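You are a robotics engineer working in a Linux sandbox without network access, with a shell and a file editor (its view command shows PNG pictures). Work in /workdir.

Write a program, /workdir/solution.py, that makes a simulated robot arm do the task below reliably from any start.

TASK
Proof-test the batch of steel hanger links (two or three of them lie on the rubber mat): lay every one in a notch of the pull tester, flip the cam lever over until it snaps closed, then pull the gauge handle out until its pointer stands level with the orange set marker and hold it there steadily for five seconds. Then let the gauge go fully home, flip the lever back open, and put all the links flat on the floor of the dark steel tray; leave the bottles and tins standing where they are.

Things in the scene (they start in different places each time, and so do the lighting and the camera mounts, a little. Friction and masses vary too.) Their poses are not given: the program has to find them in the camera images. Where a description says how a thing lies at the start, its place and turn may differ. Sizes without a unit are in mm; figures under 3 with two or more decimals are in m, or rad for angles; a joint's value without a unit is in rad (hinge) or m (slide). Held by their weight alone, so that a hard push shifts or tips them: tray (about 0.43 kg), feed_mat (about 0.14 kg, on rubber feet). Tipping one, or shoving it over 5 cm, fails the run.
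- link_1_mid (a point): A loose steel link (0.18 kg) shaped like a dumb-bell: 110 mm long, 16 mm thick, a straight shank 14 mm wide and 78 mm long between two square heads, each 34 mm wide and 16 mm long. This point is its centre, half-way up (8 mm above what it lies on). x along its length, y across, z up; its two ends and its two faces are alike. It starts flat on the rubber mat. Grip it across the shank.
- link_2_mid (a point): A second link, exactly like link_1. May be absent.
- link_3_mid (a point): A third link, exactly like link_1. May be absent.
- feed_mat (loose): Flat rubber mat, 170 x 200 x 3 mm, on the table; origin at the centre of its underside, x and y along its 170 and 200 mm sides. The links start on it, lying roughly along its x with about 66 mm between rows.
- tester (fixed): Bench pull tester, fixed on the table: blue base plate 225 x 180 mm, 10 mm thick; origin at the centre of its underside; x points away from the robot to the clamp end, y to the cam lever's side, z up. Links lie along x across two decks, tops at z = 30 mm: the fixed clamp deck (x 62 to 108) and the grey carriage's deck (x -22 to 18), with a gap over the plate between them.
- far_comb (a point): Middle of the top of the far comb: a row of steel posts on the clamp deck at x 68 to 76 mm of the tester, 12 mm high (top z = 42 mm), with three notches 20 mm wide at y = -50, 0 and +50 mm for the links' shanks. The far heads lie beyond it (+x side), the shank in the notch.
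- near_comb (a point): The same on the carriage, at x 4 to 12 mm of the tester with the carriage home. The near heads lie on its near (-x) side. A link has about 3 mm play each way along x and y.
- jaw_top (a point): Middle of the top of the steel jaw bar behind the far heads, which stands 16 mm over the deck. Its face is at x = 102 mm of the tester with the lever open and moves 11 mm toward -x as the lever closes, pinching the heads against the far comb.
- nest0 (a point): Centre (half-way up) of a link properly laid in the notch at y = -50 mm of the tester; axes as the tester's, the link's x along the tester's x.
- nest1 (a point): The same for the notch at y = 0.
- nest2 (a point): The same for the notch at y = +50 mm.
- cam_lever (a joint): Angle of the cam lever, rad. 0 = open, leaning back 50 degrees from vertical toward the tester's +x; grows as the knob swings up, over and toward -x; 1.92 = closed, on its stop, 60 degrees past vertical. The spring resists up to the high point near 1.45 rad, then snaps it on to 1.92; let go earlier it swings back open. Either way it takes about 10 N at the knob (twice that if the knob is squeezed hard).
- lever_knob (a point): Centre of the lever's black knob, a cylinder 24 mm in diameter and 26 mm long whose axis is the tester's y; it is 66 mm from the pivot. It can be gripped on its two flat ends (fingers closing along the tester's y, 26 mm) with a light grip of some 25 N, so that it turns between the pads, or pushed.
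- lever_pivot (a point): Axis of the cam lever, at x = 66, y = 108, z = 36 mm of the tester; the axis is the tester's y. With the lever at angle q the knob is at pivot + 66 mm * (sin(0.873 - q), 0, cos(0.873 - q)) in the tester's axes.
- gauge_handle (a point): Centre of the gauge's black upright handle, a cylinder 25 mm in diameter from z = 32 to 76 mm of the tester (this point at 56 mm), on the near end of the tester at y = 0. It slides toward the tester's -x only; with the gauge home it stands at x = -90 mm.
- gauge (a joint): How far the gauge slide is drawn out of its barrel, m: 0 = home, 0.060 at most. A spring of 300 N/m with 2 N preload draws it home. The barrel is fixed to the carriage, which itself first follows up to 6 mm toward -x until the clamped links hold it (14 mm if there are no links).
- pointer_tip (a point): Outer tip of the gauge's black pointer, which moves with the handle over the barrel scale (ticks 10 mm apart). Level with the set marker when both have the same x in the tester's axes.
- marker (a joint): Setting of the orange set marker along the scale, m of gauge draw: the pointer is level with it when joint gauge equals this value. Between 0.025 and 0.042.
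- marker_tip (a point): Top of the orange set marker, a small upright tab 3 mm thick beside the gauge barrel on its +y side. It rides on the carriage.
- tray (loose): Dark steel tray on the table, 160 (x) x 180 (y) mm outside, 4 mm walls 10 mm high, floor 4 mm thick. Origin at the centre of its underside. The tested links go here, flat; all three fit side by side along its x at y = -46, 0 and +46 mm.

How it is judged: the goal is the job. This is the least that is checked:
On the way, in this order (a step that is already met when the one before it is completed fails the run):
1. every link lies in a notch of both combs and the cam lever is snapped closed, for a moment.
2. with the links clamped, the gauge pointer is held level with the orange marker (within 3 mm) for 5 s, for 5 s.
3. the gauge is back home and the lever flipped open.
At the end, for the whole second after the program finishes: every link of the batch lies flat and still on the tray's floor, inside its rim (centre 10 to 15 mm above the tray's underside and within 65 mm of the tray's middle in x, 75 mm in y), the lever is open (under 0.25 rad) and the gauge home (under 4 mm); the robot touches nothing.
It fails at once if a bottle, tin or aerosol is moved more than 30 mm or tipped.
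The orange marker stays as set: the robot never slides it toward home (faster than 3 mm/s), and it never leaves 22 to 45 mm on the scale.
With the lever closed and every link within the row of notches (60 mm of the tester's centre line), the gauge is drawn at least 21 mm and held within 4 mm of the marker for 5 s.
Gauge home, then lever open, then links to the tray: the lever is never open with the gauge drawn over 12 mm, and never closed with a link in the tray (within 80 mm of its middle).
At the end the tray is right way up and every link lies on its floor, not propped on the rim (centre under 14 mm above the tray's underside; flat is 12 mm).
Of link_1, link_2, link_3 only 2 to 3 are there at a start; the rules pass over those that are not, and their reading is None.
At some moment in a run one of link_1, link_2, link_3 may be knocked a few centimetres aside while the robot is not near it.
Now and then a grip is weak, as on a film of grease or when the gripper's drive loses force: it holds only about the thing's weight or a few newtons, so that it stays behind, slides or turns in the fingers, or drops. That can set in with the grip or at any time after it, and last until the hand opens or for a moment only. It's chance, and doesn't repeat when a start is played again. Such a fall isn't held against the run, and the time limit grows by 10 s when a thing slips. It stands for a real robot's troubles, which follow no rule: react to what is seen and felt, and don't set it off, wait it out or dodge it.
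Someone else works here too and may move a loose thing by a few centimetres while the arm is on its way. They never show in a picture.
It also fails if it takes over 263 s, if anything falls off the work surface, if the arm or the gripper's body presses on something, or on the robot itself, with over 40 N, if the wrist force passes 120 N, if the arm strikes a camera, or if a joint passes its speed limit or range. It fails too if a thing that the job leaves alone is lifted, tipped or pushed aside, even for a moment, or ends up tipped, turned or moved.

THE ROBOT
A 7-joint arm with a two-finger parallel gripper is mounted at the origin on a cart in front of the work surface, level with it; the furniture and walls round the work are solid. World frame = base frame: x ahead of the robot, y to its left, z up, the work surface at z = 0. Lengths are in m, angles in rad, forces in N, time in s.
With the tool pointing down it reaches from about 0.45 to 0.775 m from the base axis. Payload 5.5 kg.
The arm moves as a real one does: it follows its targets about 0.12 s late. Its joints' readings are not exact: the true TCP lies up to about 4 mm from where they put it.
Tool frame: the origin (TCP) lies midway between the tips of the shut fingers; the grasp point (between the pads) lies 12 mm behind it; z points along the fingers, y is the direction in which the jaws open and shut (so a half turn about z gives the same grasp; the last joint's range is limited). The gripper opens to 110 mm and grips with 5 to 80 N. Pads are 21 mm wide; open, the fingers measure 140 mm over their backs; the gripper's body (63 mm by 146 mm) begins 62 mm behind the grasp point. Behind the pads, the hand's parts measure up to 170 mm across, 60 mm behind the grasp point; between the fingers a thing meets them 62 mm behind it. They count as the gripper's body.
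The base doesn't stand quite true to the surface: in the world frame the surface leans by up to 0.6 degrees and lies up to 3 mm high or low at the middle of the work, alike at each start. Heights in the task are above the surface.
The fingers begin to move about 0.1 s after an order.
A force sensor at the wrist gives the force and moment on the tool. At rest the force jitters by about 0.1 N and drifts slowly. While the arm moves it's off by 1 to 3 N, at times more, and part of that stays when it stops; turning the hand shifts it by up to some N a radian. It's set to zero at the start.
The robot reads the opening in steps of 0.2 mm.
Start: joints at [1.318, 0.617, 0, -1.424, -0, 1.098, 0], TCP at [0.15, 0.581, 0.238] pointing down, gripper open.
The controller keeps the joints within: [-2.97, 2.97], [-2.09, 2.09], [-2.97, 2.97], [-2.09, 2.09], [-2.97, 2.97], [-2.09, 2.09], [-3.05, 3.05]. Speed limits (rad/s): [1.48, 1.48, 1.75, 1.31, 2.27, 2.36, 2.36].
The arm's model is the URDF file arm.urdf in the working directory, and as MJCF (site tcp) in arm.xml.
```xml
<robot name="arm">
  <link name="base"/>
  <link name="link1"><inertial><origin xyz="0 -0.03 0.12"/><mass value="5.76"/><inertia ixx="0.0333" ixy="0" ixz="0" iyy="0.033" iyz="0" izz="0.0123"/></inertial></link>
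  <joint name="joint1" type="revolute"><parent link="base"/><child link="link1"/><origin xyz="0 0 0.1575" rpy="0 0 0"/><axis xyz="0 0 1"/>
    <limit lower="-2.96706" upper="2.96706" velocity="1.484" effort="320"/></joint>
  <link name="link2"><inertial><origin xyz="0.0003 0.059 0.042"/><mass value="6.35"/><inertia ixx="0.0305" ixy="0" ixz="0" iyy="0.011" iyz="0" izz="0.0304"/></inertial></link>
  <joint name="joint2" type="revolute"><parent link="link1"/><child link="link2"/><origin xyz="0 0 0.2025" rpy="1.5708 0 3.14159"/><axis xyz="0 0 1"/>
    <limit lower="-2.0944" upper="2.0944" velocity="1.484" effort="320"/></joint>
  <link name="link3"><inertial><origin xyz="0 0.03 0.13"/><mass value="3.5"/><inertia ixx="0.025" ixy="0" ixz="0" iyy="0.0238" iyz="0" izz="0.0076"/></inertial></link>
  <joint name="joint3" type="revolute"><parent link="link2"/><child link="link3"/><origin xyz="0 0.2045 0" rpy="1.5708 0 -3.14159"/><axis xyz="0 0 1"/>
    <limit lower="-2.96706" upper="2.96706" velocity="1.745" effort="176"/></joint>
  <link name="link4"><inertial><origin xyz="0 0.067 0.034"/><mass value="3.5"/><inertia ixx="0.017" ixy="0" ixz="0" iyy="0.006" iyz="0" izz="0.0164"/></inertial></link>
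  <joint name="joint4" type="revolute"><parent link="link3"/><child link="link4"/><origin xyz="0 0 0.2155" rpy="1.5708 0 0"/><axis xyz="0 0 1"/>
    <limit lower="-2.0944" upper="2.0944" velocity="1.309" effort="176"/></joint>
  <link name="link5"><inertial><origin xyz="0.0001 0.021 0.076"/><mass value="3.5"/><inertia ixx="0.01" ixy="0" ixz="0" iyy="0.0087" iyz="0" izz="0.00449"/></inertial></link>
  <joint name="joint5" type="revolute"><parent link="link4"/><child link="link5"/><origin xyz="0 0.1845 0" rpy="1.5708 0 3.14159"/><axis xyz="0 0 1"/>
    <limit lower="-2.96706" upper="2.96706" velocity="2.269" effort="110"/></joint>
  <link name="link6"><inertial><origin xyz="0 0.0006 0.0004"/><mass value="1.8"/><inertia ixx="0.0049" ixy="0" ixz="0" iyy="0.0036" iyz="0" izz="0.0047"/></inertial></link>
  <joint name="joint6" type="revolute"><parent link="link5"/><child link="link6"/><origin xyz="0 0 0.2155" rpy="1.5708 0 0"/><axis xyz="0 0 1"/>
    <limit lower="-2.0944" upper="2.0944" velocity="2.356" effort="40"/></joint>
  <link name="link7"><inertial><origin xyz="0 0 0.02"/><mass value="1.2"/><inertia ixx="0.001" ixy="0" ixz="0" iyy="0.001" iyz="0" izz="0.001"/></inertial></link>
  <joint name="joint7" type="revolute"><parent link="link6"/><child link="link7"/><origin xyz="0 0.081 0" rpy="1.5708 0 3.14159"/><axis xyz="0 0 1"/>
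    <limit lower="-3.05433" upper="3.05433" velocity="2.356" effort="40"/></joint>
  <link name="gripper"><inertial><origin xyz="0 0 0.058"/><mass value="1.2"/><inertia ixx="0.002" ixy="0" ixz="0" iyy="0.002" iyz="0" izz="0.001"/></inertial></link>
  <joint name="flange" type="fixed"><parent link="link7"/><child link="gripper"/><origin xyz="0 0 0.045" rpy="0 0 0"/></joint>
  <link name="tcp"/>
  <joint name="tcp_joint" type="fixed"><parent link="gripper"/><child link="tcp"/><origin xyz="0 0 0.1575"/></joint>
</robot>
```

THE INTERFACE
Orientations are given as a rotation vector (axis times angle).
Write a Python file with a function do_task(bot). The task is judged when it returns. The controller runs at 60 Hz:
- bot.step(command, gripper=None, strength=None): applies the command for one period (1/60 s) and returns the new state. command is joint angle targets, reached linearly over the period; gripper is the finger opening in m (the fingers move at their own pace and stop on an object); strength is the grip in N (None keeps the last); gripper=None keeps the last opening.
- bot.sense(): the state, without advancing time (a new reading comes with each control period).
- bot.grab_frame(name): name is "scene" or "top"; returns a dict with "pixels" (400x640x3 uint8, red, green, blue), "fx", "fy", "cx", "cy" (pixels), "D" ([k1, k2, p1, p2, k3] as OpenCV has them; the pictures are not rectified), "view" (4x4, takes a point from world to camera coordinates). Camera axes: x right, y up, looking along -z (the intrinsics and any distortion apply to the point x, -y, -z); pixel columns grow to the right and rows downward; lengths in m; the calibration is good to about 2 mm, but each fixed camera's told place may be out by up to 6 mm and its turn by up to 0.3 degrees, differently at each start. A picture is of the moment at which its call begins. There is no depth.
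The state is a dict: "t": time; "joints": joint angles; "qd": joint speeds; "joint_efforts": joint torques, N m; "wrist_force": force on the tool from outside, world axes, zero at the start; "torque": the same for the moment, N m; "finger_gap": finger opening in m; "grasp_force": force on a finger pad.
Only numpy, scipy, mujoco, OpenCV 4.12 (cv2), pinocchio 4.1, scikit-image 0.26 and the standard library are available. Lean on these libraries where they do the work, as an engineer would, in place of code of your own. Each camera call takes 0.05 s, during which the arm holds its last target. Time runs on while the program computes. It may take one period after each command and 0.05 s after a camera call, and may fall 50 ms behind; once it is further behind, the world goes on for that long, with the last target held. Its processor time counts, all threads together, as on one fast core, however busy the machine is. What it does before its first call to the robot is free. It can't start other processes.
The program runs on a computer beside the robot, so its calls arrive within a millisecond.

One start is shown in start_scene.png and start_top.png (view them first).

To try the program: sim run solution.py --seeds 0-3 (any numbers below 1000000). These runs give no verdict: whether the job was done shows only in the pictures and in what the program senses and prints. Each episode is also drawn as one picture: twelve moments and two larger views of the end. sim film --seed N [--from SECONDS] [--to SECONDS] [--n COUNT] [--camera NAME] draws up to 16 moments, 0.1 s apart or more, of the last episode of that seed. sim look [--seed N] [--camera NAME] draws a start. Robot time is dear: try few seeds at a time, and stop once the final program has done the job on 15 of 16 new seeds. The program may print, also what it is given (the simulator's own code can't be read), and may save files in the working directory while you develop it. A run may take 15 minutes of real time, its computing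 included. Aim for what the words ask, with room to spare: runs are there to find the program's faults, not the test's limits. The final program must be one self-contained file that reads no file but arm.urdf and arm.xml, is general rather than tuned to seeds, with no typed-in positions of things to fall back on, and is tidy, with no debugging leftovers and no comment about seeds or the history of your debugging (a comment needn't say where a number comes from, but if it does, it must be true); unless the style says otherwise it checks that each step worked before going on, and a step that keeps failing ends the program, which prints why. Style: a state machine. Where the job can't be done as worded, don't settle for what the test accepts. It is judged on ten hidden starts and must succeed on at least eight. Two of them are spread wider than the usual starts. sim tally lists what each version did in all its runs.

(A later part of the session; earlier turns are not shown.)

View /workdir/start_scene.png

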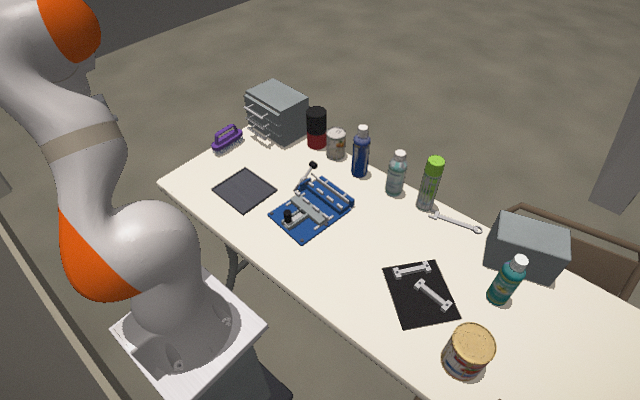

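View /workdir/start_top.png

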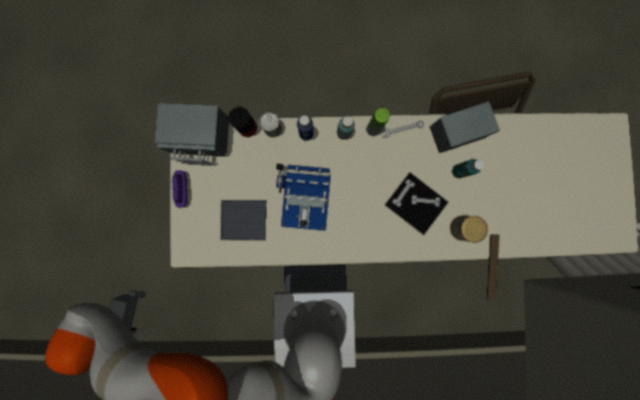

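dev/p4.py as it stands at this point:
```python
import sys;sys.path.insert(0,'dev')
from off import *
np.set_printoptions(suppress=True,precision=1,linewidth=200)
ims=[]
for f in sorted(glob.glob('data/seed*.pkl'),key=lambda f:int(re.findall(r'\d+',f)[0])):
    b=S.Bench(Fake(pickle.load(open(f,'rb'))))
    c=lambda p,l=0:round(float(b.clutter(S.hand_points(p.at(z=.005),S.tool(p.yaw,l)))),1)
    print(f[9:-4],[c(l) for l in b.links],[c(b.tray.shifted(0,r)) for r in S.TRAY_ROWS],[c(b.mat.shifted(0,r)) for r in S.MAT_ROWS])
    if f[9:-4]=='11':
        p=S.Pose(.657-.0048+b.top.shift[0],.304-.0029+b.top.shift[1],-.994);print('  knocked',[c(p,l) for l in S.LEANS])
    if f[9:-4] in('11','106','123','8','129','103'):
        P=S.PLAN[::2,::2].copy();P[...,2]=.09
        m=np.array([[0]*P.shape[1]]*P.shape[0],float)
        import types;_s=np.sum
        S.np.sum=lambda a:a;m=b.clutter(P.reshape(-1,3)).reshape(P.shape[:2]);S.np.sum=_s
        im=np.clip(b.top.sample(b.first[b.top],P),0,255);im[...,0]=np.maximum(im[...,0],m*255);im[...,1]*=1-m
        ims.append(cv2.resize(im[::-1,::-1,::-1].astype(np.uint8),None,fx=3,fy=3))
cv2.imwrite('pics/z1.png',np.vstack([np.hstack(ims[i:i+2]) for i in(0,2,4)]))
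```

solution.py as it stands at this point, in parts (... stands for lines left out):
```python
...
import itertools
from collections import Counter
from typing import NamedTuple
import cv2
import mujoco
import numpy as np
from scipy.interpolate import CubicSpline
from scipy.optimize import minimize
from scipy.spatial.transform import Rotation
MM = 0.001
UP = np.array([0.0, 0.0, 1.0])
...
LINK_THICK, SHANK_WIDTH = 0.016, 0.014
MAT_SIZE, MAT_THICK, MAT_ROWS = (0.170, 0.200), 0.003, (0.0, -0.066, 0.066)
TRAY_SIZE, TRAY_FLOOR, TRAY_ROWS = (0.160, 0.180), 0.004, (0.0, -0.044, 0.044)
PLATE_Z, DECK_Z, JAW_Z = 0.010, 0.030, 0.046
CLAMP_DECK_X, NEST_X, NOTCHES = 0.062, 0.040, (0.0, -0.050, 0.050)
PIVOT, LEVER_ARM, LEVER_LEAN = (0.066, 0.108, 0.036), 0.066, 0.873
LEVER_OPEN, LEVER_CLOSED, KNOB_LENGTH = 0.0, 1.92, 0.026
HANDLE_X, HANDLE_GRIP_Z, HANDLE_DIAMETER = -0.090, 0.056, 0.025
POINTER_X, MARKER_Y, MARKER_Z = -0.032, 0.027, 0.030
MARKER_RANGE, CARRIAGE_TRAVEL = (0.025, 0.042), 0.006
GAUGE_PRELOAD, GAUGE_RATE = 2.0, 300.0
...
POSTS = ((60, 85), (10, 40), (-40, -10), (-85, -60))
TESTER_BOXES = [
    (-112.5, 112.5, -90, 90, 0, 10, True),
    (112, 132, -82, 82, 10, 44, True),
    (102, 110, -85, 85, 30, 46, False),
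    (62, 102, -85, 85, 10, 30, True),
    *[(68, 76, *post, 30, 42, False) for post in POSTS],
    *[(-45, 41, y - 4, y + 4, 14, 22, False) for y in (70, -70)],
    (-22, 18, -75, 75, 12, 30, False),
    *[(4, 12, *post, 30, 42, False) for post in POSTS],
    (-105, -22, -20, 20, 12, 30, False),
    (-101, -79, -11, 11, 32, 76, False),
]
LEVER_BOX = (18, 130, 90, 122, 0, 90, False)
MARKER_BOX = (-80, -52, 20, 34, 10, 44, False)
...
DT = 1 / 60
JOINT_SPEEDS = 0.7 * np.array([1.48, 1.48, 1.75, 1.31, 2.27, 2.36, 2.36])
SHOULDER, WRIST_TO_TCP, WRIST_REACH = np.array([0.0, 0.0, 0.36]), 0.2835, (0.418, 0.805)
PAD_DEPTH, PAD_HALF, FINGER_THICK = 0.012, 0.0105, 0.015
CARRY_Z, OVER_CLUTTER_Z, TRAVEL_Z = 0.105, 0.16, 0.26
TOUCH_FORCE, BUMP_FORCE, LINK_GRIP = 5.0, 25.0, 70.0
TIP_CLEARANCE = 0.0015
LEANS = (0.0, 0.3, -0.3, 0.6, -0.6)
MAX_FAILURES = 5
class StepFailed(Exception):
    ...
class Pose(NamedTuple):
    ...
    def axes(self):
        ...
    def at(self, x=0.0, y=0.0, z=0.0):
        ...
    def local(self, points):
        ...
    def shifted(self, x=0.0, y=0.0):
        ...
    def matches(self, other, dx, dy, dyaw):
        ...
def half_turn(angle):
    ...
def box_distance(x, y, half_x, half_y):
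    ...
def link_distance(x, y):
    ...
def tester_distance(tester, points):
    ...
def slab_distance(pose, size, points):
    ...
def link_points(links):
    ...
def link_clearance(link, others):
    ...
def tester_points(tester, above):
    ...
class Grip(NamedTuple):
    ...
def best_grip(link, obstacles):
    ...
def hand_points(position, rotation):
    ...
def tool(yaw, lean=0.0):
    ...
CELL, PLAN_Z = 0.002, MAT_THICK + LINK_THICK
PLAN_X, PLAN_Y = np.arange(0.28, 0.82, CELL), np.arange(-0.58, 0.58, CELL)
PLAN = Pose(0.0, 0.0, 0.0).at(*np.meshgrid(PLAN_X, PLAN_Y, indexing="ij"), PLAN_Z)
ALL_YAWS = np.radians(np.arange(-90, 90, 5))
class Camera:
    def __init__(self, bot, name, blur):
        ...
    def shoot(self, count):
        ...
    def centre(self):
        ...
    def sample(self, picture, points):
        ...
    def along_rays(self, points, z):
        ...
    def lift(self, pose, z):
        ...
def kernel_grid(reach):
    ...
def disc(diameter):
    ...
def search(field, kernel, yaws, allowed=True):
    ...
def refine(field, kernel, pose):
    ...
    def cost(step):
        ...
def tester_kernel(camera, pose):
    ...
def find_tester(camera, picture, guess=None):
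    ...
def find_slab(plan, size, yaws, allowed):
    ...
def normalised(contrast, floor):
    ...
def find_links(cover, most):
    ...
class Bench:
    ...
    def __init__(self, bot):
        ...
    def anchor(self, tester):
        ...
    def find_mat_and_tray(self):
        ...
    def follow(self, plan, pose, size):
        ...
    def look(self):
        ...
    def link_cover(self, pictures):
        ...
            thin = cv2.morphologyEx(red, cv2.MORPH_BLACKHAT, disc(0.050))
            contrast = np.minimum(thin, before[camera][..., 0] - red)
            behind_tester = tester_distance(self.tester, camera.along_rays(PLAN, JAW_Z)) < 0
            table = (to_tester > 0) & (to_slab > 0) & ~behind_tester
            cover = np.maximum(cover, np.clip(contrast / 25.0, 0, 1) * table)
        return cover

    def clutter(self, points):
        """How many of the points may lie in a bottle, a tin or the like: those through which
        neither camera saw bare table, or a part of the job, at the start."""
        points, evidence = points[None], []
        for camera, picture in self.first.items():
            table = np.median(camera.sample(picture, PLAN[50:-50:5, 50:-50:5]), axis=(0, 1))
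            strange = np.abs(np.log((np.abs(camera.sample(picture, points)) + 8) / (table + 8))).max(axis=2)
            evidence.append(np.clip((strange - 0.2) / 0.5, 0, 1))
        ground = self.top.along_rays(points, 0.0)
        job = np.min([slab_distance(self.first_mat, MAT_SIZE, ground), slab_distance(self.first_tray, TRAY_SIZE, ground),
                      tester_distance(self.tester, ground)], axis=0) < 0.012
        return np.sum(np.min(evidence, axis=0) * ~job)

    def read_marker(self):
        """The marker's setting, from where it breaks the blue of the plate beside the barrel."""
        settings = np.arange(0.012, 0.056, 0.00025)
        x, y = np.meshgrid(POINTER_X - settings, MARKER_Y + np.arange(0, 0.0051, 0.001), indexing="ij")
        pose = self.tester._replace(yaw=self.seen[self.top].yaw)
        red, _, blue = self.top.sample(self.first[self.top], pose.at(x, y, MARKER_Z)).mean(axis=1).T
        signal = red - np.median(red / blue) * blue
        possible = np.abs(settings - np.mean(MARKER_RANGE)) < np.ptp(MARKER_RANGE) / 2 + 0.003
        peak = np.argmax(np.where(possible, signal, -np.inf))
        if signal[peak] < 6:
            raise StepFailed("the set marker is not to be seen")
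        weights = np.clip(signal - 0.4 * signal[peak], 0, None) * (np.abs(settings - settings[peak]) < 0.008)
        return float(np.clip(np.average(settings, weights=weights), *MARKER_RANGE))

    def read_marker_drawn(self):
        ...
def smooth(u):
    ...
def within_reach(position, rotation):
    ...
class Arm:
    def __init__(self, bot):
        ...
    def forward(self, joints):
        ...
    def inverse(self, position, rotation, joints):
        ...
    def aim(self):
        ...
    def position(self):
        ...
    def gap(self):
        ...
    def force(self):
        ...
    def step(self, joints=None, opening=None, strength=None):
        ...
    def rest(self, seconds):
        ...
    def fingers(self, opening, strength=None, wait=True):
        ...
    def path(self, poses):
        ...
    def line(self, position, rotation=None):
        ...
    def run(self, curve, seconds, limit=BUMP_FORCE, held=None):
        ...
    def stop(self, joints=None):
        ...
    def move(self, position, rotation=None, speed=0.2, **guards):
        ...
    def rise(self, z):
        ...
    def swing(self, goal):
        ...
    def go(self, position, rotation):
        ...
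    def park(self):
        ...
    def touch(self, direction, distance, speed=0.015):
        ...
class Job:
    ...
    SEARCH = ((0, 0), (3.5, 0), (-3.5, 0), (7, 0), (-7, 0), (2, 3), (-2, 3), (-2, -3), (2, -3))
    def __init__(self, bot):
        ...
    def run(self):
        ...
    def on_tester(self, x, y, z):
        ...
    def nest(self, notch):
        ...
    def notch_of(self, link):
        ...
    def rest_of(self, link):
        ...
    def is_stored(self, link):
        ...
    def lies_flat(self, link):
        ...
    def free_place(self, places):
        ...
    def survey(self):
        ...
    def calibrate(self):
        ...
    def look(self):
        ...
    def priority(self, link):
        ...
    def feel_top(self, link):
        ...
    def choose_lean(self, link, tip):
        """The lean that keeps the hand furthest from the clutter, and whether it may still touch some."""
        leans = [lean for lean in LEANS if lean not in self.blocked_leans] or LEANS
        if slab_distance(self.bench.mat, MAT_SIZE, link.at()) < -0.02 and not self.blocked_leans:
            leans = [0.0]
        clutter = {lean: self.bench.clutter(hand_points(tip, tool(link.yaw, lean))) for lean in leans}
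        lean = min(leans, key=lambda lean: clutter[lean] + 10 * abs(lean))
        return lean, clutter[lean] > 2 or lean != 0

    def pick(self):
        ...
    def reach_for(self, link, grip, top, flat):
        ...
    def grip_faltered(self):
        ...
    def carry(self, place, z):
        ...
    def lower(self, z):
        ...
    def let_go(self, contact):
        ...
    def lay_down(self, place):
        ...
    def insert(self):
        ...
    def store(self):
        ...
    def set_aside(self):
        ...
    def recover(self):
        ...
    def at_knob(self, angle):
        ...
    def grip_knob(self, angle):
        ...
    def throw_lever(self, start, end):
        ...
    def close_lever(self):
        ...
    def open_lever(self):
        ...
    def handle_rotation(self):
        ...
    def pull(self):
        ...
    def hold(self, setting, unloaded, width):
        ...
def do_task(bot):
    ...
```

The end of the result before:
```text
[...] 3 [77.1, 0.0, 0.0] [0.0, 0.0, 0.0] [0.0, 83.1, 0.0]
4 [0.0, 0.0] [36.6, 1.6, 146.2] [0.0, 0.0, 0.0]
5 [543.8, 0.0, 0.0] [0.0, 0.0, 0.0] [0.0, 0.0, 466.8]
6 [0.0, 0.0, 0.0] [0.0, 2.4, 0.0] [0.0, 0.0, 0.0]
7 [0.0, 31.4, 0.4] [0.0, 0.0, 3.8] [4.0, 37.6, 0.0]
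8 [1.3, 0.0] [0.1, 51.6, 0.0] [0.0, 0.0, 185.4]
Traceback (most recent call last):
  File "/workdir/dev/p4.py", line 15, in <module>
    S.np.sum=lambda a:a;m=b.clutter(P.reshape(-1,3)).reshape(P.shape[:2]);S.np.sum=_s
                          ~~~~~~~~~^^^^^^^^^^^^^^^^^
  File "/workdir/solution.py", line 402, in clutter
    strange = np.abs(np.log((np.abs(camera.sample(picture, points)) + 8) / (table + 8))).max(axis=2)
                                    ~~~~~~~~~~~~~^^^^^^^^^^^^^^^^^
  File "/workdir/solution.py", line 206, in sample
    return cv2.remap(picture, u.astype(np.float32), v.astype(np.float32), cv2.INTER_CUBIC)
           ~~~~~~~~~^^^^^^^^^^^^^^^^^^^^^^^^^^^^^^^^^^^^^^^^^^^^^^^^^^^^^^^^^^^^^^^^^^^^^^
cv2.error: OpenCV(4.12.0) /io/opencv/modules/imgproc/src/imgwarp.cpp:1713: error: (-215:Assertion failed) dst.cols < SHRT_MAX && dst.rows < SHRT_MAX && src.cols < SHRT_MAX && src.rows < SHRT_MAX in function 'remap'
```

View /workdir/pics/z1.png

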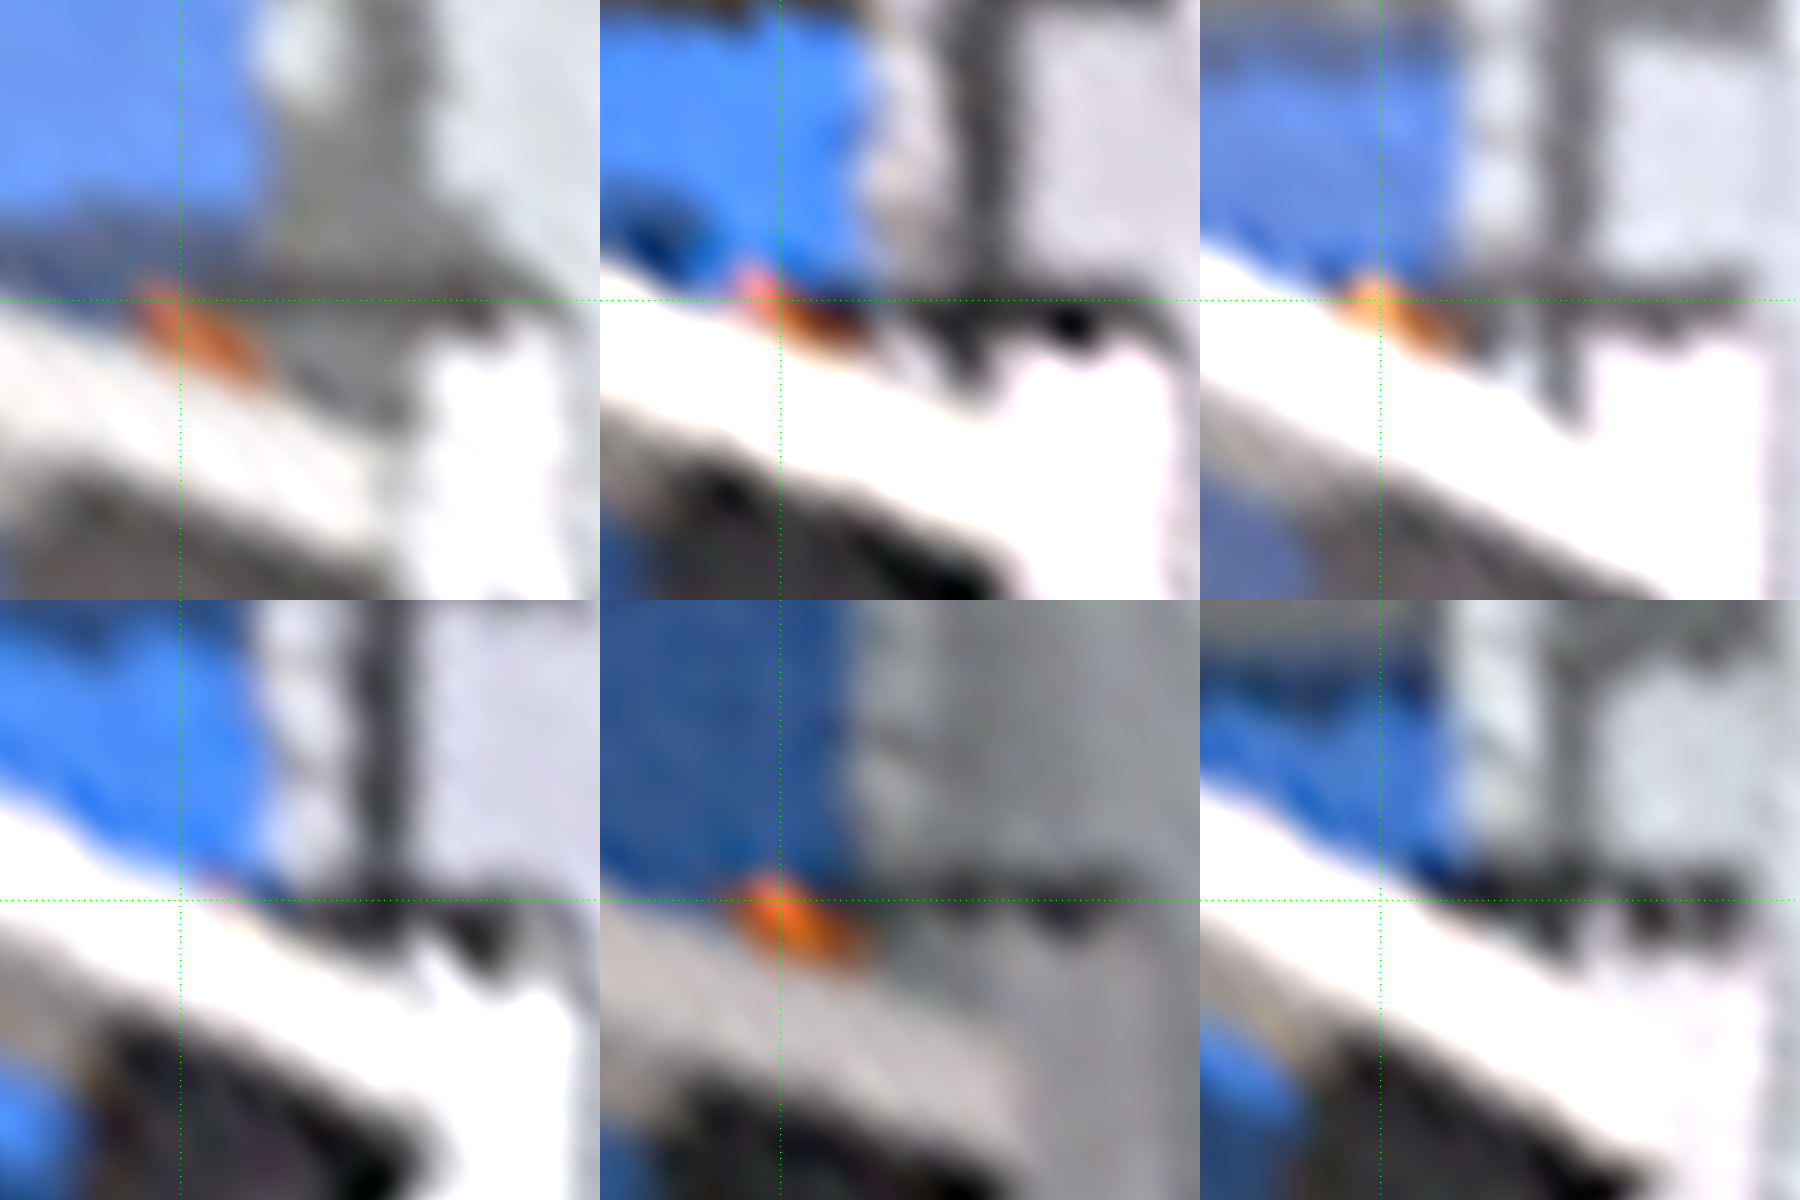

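```bash
cd /workdir; python - <<'E'
s=open('solution.py').read()
i=s.index("    def clutter(self");j=s.index("    def read_marker(self)")
s=s[:i]+'''    def clutter(self, points):
        """For each point, from 0 to 1, how likely it is to lie in a bottle, a tin or the like. Those
        stand on the table, so neither camera can have seen bare table through the column below it."""
        columns = points * np.array([[1, 1, share] for share in (0.05, 0.35, 0.65, 0.95)])[:, None]
        evidence = []
        for camera, picture in self.first.items():
            table = np.median(camera.sample(picture, PLAN[50:-50:5, 50:-50:5]), axis=(0, 1))
            strange = np.abs(np.log((np.abs(camera.sample(picture, columns)) + 8) / (table + 8))).max(axis=2)
            evidence.append(np.clip((strange - 0.2) / 0.5, 0, 1))
        to_job = np.min([slab_distance(self.first_mat, MAT_SIZE, points),
                         slab_distance(self.first_tray, TRAY_SIZE, points),
                         tester_distance(self.tester, points)], axis=0)
        return np.min(evidence, axis=(0, 1)) * (to_job > 0.02)

'''+s[j:]
s=s.replace("tool(link.yaw, lean))) for lean in leans}","tool(link.yaw, lean))).sum() for lean in leans}")
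open('solution.py','w').write(s)
s=open('dev/p4.py').read()
s=s.replace("S.tool(p.yaw,l)))),1)","S.tool(p.yaw,l))).sum()),1)").replace("PLAN[::2,::2]","PLAN[::3,::3]").replace("fx=3,fy=3","fx=4.5,fy=4.5").replace("S.np.sum=lambda a:a;","")
open('dev/p4.py','w').write(s)
E
python dev/p4.py
```

View /workdir/pics/z1.png

```text
0 [0.0, 0.0] [0.0, 0.0, 0.0] [0.0, 0.0, 0.0]
1 [0.0, 0.0, 0.0] [0.0, 0.0, 0.0] [0.0, 0.0, 0.0]
2 [0.0, 0.0, 0.0] [0.0, 0.0, 0.0] [0.0, 0.0, 0.0]
3 [0.0, 0.0, 0.0] [0.0, 0.0, 0.0] [0.0, 0.0, 0.0]
4 [0.0, 0.0] [0.0, 0.0, 0.0] [0.0, 0.0, 0.0]
5 [0.0, 0.0, 0.0] [0.0, 0.0, 0.0] [0.0, 0.0, 0.0]
6 [0.0, 0.0, 0.0] [0.0, 0.0, 0.0] [0.0, 0.0, 0.0]
7 [0.0, 0.9, 0.0] [0.0, 0.0, 0.0] [0.0, 17.4, 0.0]
8 [0.0, 0.0] [0.0, 0.0, 0.0] [0.0, 0.0, 0.0]
9 [0.0, 0.0, 0.0] [0.0, 0.0, 0.0] [0.0, 0.0, 0.0]
10 [0.0, 0.0, 0.0] [0.0, 0.0, 0.0] [0.0, 0.0, 0.0]
11 [85.6, 0.0, 0.0] [0.0, 0.0, 0.0] [0.0, 0.0, 97.5]
  knocked [802.9, 739.1, 752.1, 727.5, 549.3]
12 [0.0, 0.0, 0.0] [0.0, 0.0, 0.0] [0.0, 0.0, 0.0]
13 [0.0, 0.0, 0.0] [0.0, 0.0, 0.0] [0.0, 0.0, 0.0]
103 [0.0, 0.0] [0.0, 0.0, 0.0] [0.0, 0.0, 0.0]
105 [0.0, 0.0] [0.0, 0.0, 0.0] [0.0, 0.0, 0.0]
106 [36.2, 0.0] [0.0, 57.8, 64.9] [0.0, 31.0, 0.0]
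110 [0.0, 56.1, 0.0] [0.0, 0.0, 0.0] [0.0, 0.0, 17.6]
111 [0.1, 0.0, 38.8] [0.0, 14.9, 28.0] [0.0, 0.0, 34.3]
115 [0.0, 0.0] [0.0, 0.0, 0.0] [0.0, 0.0, 0.0]
116 [0.0, 0.0] [0.0, 0.0, 0.0] [0.0, 0.0, 0.0]
121 [0.0, 0.0, 0.0] [0.0, 0.0, 0.0] [0.0, 0.0, 0.0]
123 [0.3, 20.8] [0.0, 4.3, 33.6] [0.0, 0.2, 40.2]
125 [0.0, 0.0] [0.0, 0.0, 0.0] [0.0, 32.8, 0.0]
128 [24.7, 0.0] [0.0, 0.0, 0.0] [0.0, 0.0, 48.9]
129 [0.0, 0.0, 0.0] [0.0, 0.0, 0.0] [0.0, 0.0, 0.0]
132 [0.0, 41.2] [0.0, 0.0, 0.0] [0.0, 0.0, 56.1]
134 [0.0, 0.0] [0.0, 0.0, 0.0] [0.0, 0.0, 53.3]
```

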